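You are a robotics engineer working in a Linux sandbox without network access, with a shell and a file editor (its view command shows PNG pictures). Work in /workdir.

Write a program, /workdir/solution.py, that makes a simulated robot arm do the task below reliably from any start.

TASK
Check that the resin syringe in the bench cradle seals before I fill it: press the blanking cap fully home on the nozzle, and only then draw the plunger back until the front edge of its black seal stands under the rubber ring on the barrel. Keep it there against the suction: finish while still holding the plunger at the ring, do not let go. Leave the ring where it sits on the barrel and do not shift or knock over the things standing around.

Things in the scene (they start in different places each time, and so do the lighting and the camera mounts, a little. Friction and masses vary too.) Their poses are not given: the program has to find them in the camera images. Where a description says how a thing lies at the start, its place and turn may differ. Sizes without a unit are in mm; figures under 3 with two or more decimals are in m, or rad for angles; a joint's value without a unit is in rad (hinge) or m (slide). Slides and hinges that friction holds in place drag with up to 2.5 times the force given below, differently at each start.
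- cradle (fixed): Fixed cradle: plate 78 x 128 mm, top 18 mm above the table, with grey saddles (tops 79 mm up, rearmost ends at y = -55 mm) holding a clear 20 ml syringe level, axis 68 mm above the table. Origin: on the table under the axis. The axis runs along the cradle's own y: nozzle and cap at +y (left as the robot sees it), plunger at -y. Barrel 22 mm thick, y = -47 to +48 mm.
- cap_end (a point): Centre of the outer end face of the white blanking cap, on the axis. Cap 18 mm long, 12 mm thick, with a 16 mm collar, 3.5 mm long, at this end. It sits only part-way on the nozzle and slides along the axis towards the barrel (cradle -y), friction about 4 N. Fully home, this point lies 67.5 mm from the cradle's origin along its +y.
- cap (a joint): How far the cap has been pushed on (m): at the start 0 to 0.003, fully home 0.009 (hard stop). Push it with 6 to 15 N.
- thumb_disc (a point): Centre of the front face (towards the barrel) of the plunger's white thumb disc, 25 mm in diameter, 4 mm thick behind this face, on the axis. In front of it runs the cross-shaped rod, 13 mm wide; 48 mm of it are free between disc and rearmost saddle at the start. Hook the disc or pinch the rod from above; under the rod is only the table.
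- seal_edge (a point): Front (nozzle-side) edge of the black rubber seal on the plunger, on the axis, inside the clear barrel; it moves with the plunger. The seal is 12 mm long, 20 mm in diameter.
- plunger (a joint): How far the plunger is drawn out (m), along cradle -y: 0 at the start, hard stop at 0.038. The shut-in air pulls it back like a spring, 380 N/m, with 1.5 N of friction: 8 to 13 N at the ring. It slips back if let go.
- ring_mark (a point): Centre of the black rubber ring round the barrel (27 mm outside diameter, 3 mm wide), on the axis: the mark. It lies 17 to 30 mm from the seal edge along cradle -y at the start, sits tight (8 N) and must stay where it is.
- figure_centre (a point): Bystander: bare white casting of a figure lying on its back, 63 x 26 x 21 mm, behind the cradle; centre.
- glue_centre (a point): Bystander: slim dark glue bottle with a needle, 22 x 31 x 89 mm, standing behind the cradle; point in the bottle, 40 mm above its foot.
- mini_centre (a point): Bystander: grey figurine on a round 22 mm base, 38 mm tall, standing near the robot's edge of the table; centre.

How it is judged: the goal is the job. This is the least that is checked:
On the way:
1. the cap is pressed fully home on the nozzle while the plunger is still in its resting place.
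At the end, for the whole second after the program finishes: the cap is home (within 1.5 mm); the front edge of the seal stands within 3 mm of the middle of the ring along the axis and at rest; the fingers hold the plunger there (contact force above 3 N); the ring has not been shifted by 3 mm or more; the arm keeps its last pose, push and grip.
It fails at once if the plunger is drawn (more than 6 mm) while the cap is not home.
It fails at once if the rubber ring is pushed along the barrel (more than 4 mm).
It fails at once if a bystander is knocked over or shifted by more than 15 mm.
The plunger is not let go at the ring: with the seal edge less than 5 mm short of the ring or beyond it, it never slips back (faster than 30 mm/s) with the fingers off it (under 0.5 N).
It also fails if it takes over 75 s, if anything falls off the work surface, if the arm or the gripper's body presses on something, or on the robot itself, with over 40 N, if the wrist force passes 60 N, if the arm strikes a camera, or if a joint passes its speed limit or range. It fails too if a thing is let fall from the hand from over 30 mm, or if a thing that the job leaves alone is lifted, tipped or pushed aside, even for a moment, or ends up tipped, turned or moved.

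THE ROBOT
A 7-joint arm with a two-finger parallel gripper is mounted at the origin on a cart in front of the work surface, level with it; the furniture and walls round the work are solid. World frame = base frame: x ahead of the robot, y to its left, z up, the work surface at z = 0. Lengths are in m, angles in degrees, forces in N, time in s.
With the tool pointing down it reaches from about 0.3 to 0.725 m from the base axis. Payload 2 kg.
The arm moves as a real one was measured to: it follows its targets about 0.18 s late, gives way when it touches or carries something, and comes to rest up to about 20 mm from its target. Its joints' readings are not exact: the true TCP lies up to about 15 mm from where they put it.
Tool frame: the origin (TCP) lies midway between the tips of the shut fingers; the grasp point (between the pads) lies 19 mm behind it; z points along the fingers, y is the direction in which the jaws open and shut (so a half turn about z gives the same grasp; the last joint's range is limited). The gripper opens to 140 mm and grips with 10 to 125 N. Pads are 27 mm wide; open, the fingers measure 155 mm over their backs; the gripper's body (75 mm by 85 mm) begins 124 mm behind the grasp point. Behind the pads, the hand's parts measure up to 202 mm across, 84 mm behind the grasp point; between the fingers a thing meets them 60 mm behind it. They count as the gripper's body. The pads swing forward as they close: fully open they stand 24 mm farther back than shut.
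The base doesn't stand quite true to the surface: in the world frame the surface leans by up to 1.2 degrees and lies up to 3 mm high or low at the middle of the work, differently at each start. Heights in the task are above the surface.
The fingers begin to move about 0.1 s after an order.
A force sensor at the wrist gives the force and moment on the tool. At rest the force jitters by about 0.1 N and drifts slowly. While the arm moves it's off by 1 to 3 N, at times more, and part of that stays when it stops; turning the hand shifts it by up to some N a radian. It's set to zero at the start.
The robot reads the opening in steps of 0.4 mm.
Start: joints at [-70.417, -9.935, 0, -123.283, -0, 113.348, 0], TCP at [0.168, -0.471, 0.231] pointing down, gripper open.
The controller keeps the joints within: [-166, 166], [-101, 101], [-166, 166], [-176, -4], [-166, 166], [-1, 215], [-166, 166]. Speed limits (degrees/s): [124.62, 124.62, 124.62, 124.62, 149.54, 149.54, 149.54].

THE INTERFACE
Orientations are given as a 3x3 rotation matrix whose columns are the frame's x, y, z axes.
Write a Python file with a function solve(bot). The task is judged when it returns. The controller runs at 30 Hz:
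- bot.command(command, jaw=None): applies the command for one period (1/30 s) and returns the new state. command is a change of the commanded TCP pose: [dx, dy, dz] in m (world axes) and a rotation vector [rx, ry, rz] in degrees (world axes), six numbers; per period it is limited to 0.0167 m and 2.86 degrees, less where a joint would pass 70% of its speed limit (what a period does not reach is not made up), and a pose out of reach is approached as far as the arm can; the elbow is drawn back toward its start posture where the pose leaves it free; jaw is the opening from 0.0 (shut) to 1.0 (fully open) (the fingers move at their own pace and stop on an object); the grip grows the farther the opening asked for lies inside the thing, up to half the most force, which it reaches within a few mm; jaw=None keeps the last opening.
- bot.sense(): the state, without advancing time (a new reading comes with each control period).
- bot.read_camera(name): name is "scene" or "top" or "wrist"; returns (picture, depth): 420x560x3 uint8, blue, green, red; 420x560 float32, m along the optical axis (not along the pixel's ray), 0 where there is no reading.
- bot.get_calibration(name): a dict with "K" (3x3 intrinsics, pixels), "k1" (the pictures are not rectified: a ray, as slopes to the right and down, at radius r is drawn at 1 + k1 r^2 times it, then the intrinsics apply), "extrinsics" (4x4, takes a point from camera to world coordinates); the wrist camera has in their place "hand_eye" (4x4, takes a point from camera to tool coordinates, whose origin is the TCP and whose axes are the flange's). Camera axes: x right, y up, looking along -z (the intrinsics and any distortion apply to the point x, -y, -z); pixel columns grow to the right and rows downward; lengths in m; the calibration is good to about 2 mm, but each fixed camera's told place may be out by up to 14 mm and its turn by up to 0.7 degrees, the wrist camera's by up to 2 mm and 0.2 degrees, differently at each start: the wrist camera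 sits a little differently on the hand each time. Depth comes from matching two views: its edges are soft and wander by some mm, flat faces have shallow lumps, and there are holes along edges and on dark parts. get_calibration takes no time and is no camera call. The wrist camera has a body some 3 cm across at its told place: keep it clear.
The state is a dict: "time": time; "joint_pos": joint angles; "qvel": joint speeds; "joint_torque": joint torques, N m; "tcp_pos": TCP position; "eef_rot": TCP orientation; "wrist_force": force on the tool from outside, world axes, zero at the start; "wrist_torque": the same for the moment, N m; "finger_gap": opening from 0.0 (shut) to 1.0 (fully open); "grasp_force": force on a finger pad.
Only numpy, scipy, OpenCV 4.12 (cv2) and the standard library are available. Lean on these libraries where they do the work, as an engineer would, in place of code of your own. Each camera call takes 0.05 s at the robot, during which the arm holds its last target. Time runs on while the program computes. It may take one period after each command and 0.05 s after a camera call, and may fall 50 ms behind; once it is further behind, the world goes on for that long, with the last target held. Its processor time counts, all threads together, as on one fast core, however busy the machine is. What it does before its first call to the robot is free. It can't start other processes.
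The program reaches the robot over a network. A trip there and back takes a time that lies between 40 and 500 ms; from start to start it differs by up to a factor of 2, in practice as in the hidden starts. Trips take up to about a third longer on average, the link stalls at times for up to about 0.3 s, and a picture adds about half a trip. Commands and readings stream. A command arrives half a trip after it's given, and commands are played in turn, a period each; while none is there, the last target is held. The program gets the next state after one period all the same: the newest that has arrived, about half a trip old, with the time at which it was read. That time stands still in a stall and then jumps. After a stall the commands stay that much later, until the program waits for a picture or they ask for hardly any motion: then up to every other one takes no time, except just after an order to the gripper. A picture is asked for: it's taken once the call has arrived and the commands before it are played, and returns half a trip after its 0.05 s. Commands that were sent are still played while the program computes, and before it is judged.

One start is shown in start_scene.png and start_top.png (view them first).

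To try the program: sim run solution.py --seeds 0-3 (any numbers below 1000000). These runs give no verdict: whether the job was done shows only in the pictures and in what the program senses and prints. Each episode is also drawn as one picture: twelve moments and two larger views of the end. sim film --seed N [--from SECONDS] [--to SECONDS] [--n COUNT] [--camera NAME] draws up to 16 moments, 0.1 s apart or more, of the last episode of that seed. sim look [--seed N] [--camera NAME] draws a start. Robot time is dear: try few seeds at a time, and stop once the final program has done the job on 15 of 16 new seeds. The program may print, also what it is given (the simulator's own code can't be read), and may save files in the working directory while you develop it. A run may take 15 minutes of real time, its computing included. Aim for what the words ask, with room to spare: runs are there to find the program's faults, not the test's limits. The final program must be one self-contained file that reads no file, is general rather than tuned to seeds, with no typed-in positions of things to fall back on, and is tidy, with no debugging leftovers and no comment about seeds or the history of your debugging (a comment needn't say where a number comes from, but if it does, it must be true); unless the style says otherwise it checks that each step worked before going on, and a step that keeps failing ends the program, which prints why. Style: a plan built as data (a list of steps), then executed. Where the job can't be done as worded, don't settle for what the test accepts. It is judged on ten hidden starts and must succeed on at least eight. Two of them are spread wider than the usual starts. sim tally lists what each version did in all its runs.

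View /workdir/start_scene.png

View /workdir/start_top.png

```bash
cd /workdir; ls -la; sim --help; sim run --help; sim look --help; sim film --help; nproc; python3 -V
```

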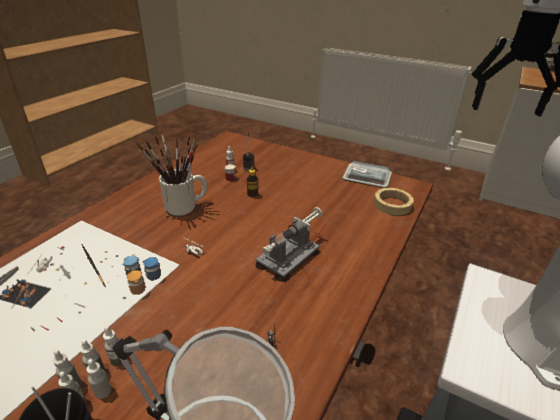

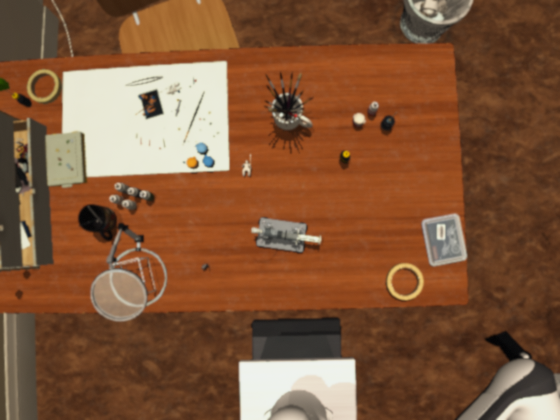

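```text
total 596
drwxr-xr-x  3 agent agent   4096 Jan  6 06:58 .
drwxr-xr-x 23 root  root    4096 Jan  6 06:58 ..
drwxr-xr-x  2 agent agent   4096 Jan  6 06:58 pics
-rw-r--r--  1 agent agent 320593 Jan  1  1970 start_scene.png
-rw-r--r--  1 agent agent 274109 Jan  1  1970 start_top.png
usage: sim [-h] {run,look,film,tally} ...

positional arguments:
  {run,look,film,tally}

options:
  -h, --help            show this help message and exit
usage: sim run [-h] [--seeds SEEDS] [--film] program

positional arguments:
  program

options:
  -h, --help     show this help message and exit
  --seeds SEEDS
  --film
usage: sim look [-h] [--seed SEED] [--camera CAMERA]

options:
  -h, --help       show this help message and exit
  --seed SEED
  --camera CAMERA
usage: sim film [-h] [--seed SEED] [--from START] [--to STOP] [--n N]
                [--camera CAMERA]

options:
  -h, --help       show this help message and exit
  --seed SEED
  --from START
  --to STOP
  --n N
  --camera CAMERA
4
Python 3.13.15
```

```bash
cd /workdir; for s in 1 2 3 4; do sim look --seed $s --camera top; sim look --seed $s --camera scene; done; sim look --seed 1 --camera wrist; ls pics; sim tally
```

```text
picture: /workdir/pics/look_1.png
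picture: /workdir/pics/look_2.png
picture: /workdir/pics/look_3.png
picture: /workdir/pics/look_4.png
picture: /workdir/pics/look_5.png
picture: /workdir/pics/look_6.png
picture: /workdir/pics/look_7.png
picture: /workdir/pics/look_8.png
picture: /workdir/pics/look_9.png
look_1.png
look_2.png
look_3.png
look_4.png
look_5.png
look_6.png
look_7.png
look_8.png
look_9.png
no runs yet
```

```bash
cd /workdir; python3 -c "
import cv2,numpy as np
ims=[cv2.imread(f'pics/look_{i}.png') for i in range(1,10)]
print([i.shape for i in ims])
cv2.imwrite('m.png',np.vstack([np.hstack([ims[0],ims[2],ims[4]]),np.hstack([ims[1],ims[3],ims[5]]),np.hstack(ims[6:9])]))"
```

View /workdir/m.png

```text
[(420, 560, 3), (420, 560, 3), (420, 560, 3), (420, 560, 3), (420, 560, 3), (420, 560, 3), (420, 560, 3), (420, 560, 3), (420, 560, 3)]
```

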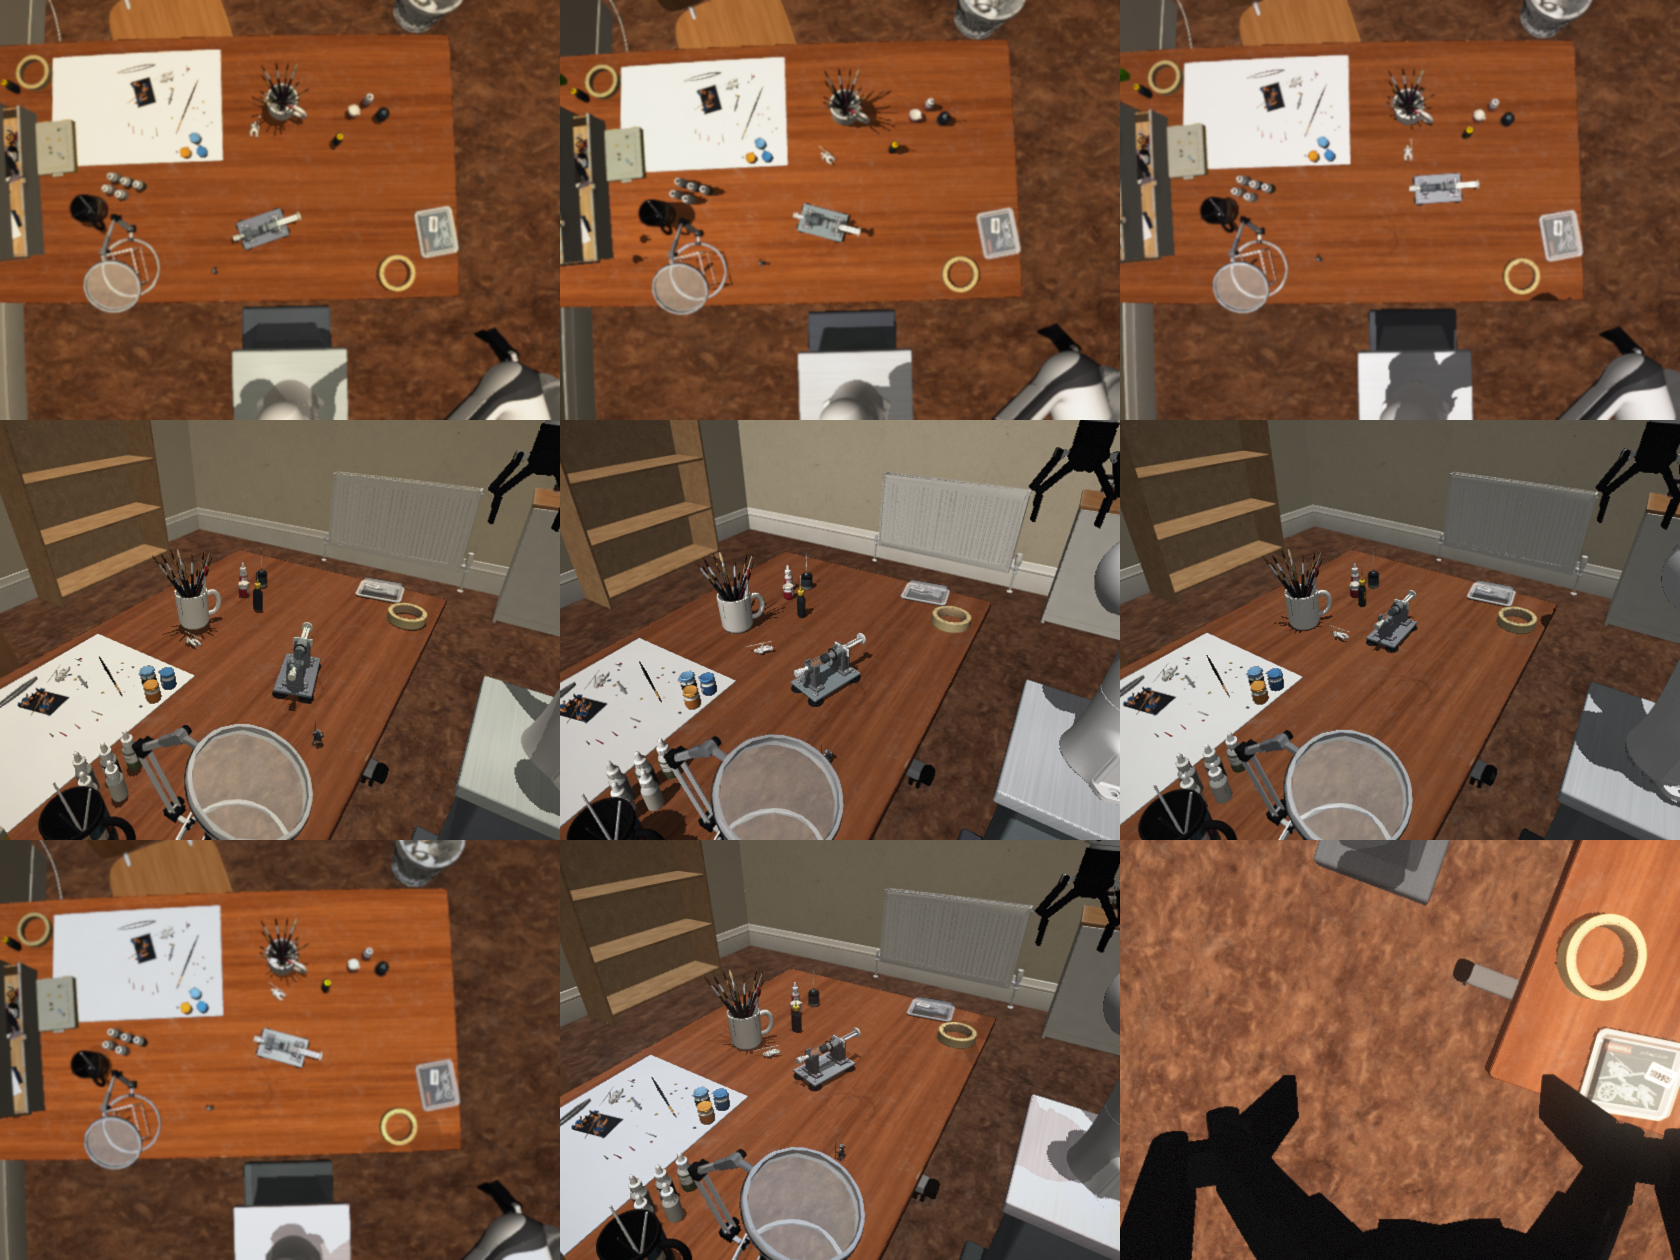

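```bash
cd /workdir; mkdir -p d; cat > p0.py <<'E'
import numpy as np, pickle, time
def solve(bot):
    np.set_printoptions(precision=4,suppress=True)
    s=bot.sense(); print(s)
    D={'s':s}
    for n in ('top','scene','wrist'):
        c=bot.get_calibration(n); print(n,c)
        D[n]=(bot.read_camera(n),c); print(bot.sense()['time'])
    import os
    k=len([f for f in os.listdir('d') if f.startswith('p0')])
    pickle.dump(D,open(f'd/p0_{k}.pkl','wb'))
E
sim run p0.py --seeds 1; ls d
```

```text
seed 1: ran (2.09 s)
  peaks (forces smoothed over 0.04 s; joint_speed as a share of its limit): {'wrist_N': 0.09, 'joint_speed': 0.0}
  printed:
    {'time': 0.0, 'joint_pos': array([ -70.4163,   -9.9709,    0.0002, -123.5158,    0.0003,  113.3488,
             -0.0005]), 'qvel': array([-0.0305,  0.0108,  0.0507,  0.0524,  0.0162,  0.0885,  0.0365]), 'joint_torque': array([  0.3628, -25.5552,   0.3542,  24.4501,   0.728 ,   2.7013,
             0.0982]), 'tcp_pos': array([ 0.167 , -0.4695,  0.2296]), 'eef_rot': array([[ 0.3352, -0.9421, -0.0011],
           [-0.9421, -0.3352,  0.0032],
           [-0.0034, -0.    , -1.    ]]), 'wrist_force': array([0., 0., 0.]), 'wrist_torque': array([ 0.0045, -0.0103,  0.003 ]), 'grasp_force': 0.0, 'finger_gap': 1.0012714285714284}
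    top {'K': array([[497.2222,   0.    , 283.3774],
           [  0.    , 497.2222, 208.3633],
           [  0.    ,   0.    ,   1.    ]]), 'k1': -0.1064290549302343, 'extrinsics': array([[-0.019 ,  0.9996, -0.0194,  0.5075],
           [-0.9998, -0.019 ,  0.0024,  0.0293],
           [ 0.002 ,  0.0194,  0.9998,  1.3759],
           [ 0.    ,  0.    ,  0.    ,  1.    ]])}
    0.2
    scene {'K': array([[383.1504,   0.    , 270.3623],
           [  0.    , 383.1504, 213.6493],
           [  0.    ,   0.    ,   1.    ]]), 'k1': -0.026079338704656993, 'extrinsics': array([[-0.8478,  0.3035, -0.4348,  0.2197],
           [-0.5302, -0.473 ,  0.7037,  0.6264],
           [ 0.0078,  0.8271,  0.5619,  0.5297],
           [ 0.    ,  0.    ,  0.    ,  1.    ]])}
    0.45
    wrist {'K': array([[366.7674,   0.    , 282.7743],
           [  0.    , 366.7674, 208.5782],
           [  0.    ,   0.    ,   1.    ]]), 'k1': -0.05754829212318269, 'hand_eye': array([[ 0.    , -0.977 , -0.2134, -0.0699],
           [-1.    , -0.0001,  0.0001,  0.0102],
           [-0.0001,  0.2134, -0.977 , -0.2233],
           [ 0.    ,  0.    ,  0.    ,  1.    ]])}
    0.7167
1 run
p0_0.pkl
```

```bash
cd /workdir; cat > lib.py <<'E'
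import numpy as np, cv2, pickle
def cloud(depth,c,T):
    h,w=depth.shape
    u,v=np.meshgrid(np.arange(w),np.arange(h))
    p=cv2.undistortPoints(np.stack([u,v],-1).reshape(-1,1,2).astype(np.float64),c['K'],np.array([c['k1'],0,0,0])).reshape(h,w,2)
    P=np.stack([p[...,0]*depth,-p[...,1]*depth,-depth],-1)
    return P@T[:3,:3].T+T[:3,3]
E
python3 -c "
from lib import *
D=pickle.load(open('d/p0_0.pkl','rb'))
o=[]
for n in ('top','scene'):
    (im,d),c=D[n]; P=cloud(d,c,c['extrinsics'])
    z=cv2.applyColorMap(np.clip((P[...,2]+0.02)/0.14*255,0,255).astype(np.uint8),cv2.COLORMAP_TURBO); z[d==0]=0
    o.append(np.hstack([im,z]))
    if n=='top':
        print(P[287,112],P[230,262],P[240,125],P[100,280],P[270,214]); cr=cv2.resize(np.hstack([im[190:270,210:322],z[190:270,210:322]]),None,fx=5,fy=5,interpolation=0)
    m=(d>0)&(P[...,0]>0.2)&(P[...,0]<0.8)&(abs(P[...,1])<0.55)&(P[...,2]>0.15)
    q=P[m]; print(n,q[q[:,1]>0.15].min(0),q[q[:,1]>0.15].max(0))
cv2.imwrite('m.png',np.vstack(o+[cr]))"
```

View /workdir/m.png

```text
[0.34760513 0.44603446 0.18352339] [0.47667227 0.08408138 0.05208435] [ 0.45385553  0.47277735 -0.00812263] [0.50749093 0.02929472 1.37592218] [0.36761966 0.22064149 0.0054615 ]
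top [0.28797701 0.38812381 0.15000208] [0.4581779  0.52394287 0.20567944]
scene [0.29979184 0.34228711 0.1500085 ] [0.51224967 0.49594511 0.20782304]
```

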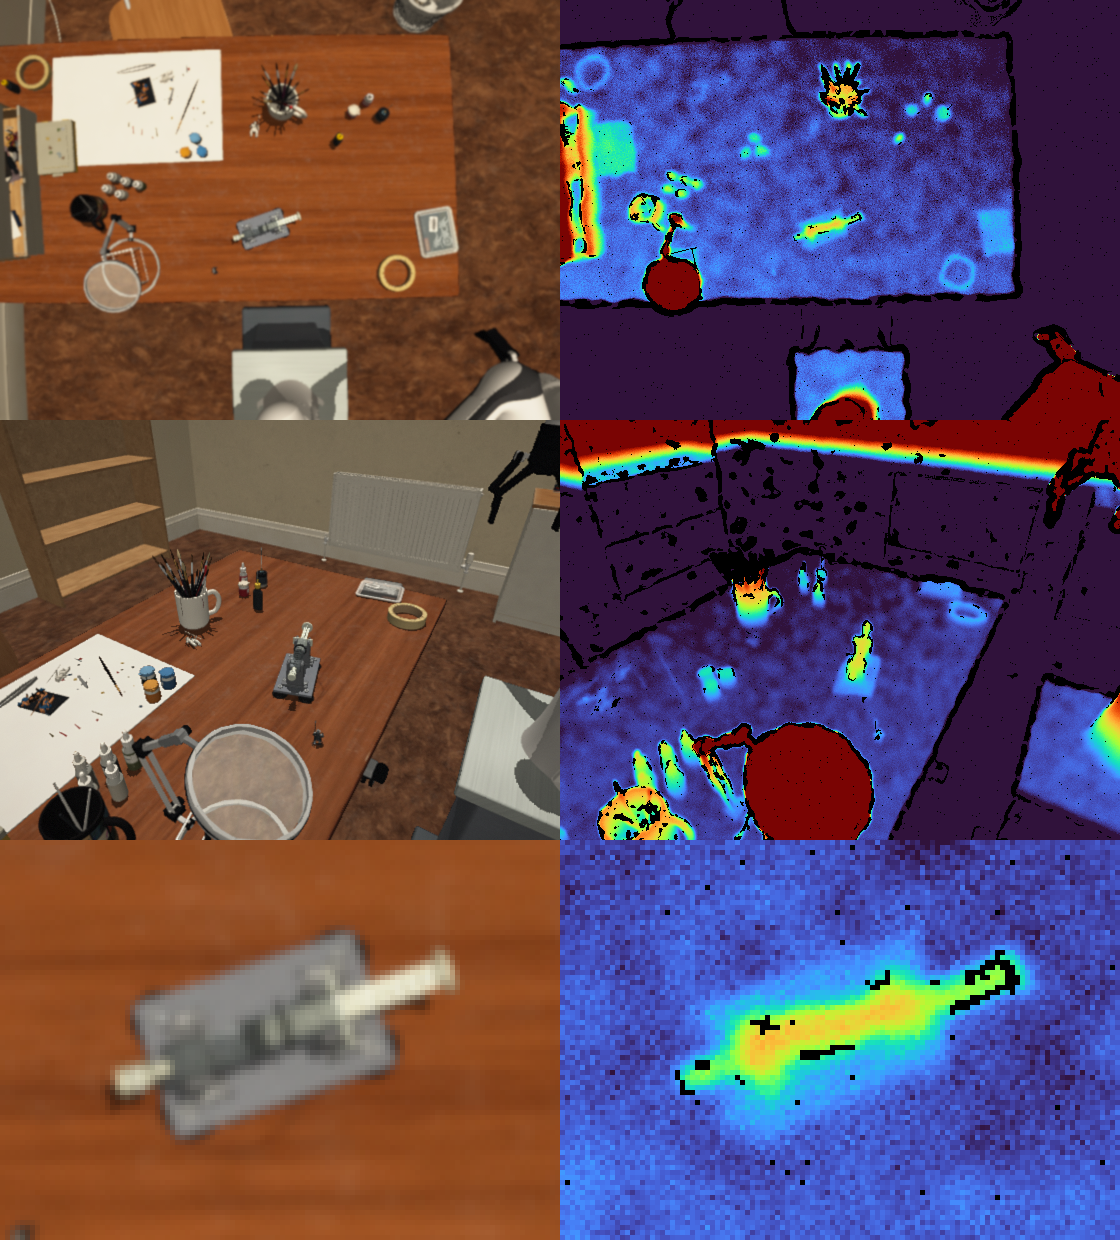

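```bash
cd /workdir; cat > p1.py <<'E'
import numpy as np, pickle, cv2, os
from scipy.spatial.transform import Rotation as Rot
def cloud(depth,c,T):
    h,w=depth.shape
    u,v=np.meshgrid(np.arange(w),np.arange(h))
    p=cv2.undistortPoints(np.stack([u,v],-1).reshape(-1,1,2).astype(np.float64),c['K'],np.array([c['k1'],0,0,0])).reshape(h,w,2)
    P=np.stack([p[...,0]*depth,-p[...,1]*depth,-depth],-1)
    return P@T[:3,:3].T+T[:3,3]
def solve(bot):
    np.set_printoptions(precision=4,suppress=True)
    c=bot.get_calibration('top'); im,d=bot.read_camera('top')
    D={'top':((im,d),c),'cal':bot.get_calibration('wrist'),'shots':[],'log':[]}
    P=cloud(d,c,c['extrinsics'])
    m=(d>0)&(P[...,2]>0.04)&(P[...,2]<0.11)&(P[...,0]>0.3)&(P[...,0]<0.75)&(abs(P[...,1])<0.3)
    m2=cv2.morphologyEx(m.astype(np.uint8),cv2.MORPH_CLOSE,np.ones((3,3)))
    n,l=cv2.connectedComponents(m2)
    best=None
    for i in range(1,n):
        q=P[(l==i)&m][:,:2]
        if len(q)<100: continue
        w,v=np.linalg.eigh(np.cov(q.T))
        if best is None or w[1]/w[0]>best[0]: best=(w[1]/w[0],q.mean(0),v[:,1]*np.sign(v[1,1]))
    print(best)
    o=np.r_[best[1],0]; ay=np.r_[best[2],0]; az=np.array([0,0,1.]); ax=np.cross(ay,az)
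    R=np.column_stack([-ay,-ax,-az])
    s=bot.sense(); st={'p':s['tcp_pos'].copy(),'R':s['eef_rot'].copy()}
    def cmd(dp,dr=np.zeros(3),jaw=None):
        s=bot.command(np.r_[dp,np.degrees(dr)],jaw); st['p']=st['p']+dp; st['R']=Rot.from_rotvec(dr).as_matrix()@st['R']
        D['log'].append((s,st['p'].copy(),st['R'].copy())); return s
    def move(p,R,T,jaw=None):
        n=int(T*30); dp=p-st['p']; dr=Rot.from_matrix(R@st['R'].T).as_rotvec()
        t=np.linspace(0,1,n+1); w=np.diff(t*t*(3-2*t))
        for k in w: cmd(dp*k,dr*k,jaw)
        for k in range(30): s=cmd(np.zeros(3))
        print(round(s['time'],2),'err',(s['tcp_pos']-p)*1e3,np.degrees(Rot.from_matrix(s['eef_rot']@R.T).as_rotvec()),'F',s['wrist_force'],s['finger_gap'])
    def shot():
        im,d=bot.read_camera('wrist'); D['shots'].append((im,d,bot.sense()))
    move(o+[0,0,0.22]-0.03*ay,R,3); shot()
    move(o+[0,0,0.14]-0.05*ay,R,1.2); shot()
    move(o+[0,0,0.12]-0.065*ay,R,1,0.3); shot()
    move(o+[0,0,0.13]-0.065*ay,R,1,0.0); shot()
    move(o+[0,0,0.13]+0.0*ay,R,1,0.0); shot()
    move(o+[0,0,0.13]+0.11*ay,R,1,0.0); shot()
    k=len([f for f in os.listdir('d') if f.startswith('p1')])
    pickle.dump(D,open(f'd/p1_{k}.pkl','wb'))
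E
sed -i 's/R=np.column_stack(\[-ay,-ax,-az\])/R=np.column_stack([-ay,np.cross(-az,-ay),-az])/' p1.py
sim run p1.py --seeds 1-2; python3 -c "
from lib import *
D=pickle.load(open('d/p1_0.pkl','rb'))
s=[x[0] for x in D['shots']]
cv2.imwrite('m.png',np.vstack([np.hstack(s[:3]),np.hstack(s[3:])]))"
```

View /workdir/m.png

```text
seed 1: ran (17.67 s, 0.17 s of it while the program computed)
  peaks (forces smoothed over 0.04 s; joint_speed as a share of its limit): {'wrist_N': 0.96, 'joint_speed': 0.25}
  printed:
    (np.float64(31.487663762944656), array([0.4854, 0.074 ]), array([-0.2664,  0.9639]))
    4.37 err [-9.374  -0.6043 -2.2095] [0.2199 0.8457 0.3537] F [-0.1019  0.1591 -0.0613] 1.0012714285714284
    6.86 err [-5.2246  0.8894 -0.0689] [0.5219 1.0722 0.3438] F [0.0028 0.4275 0.0219] 1.0012714285714284
    9.14 err [-5.1329  1.2695  0.5766] [ 0.3726  1.0405 -0.5711] F [-0.0342  0.2838  0.1462] 0.3009285714285714
    11.43 err [-2.8098  1.4974 -6.7893] [ 0.4094  0.7125 -0.4856] F [ 0.3481  0.2027 -0.1598] 0.0
    13.72 err [ 2.6244 -0.4773 -4.7622] [0.1613 0.6493 0.4566] F [-0.2091 -0.0782 -0.1397] 0.0
    15.99 err [ 0.9373 -2.0753 -4.8595] [-0.2733  0.6346  0.5485] F [ 0.0181 -0.1058 -0.117 ] 0.0
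seed 2: ran (18.25 s, 0.07 s of it while the program computed)
  peaks (forces smoothed over 0.04 s; joint_speed as a share of its limit): {'wrist_N': 0.84, 'joint_speed': 0.36}
  printed:
    (np.float64(23.015335215815785), array([0.5209, 0.0677]), array([0.3077, 0.9515]))
    4.32 err [-9.3428 -0.4058 -2.3276] [0.2631 0.9465 0.35  ] F [-0.0906 -0.0815  0.2548] 1.0012714285714284
    6.9 err [-5.5547  1.2386 -0.116 ] [0.5304 1.2393 0.0553] F [-0.0669 -0.2833 -0.0447] 1.0012714285714284
    9.31 err [-5.3815  1.5863  0.6037] [ 0.3588  1.2107 -0.8563] F [ 0.1328 -0.2029 -0.0274] 0.3009285714285714
    11.68 err [-3.1889  1.7541 -6.9243] [ 0.397   0.9019 -0.7587] F [-0.2117 -0.4297  0.1417] 0.0
    14.07 err [-4.0129 -0.2854 -2.9582] [0.5432 0.0042 0.3435] F [ 0.1245 -0.2672 -0.0525] 0.0
    16.48 err [-2.4213  0.1798 -3.5561] [ 0.7052 -0.2015  0.3354] F [ 0.079  -0.2555 -0.0991] 0.0
seed 1 drawn, picture: /workdir/pics/film_3_1.png
seed 2 drawn, picture: /workdir/pics/film_3_2.png
2 run
```

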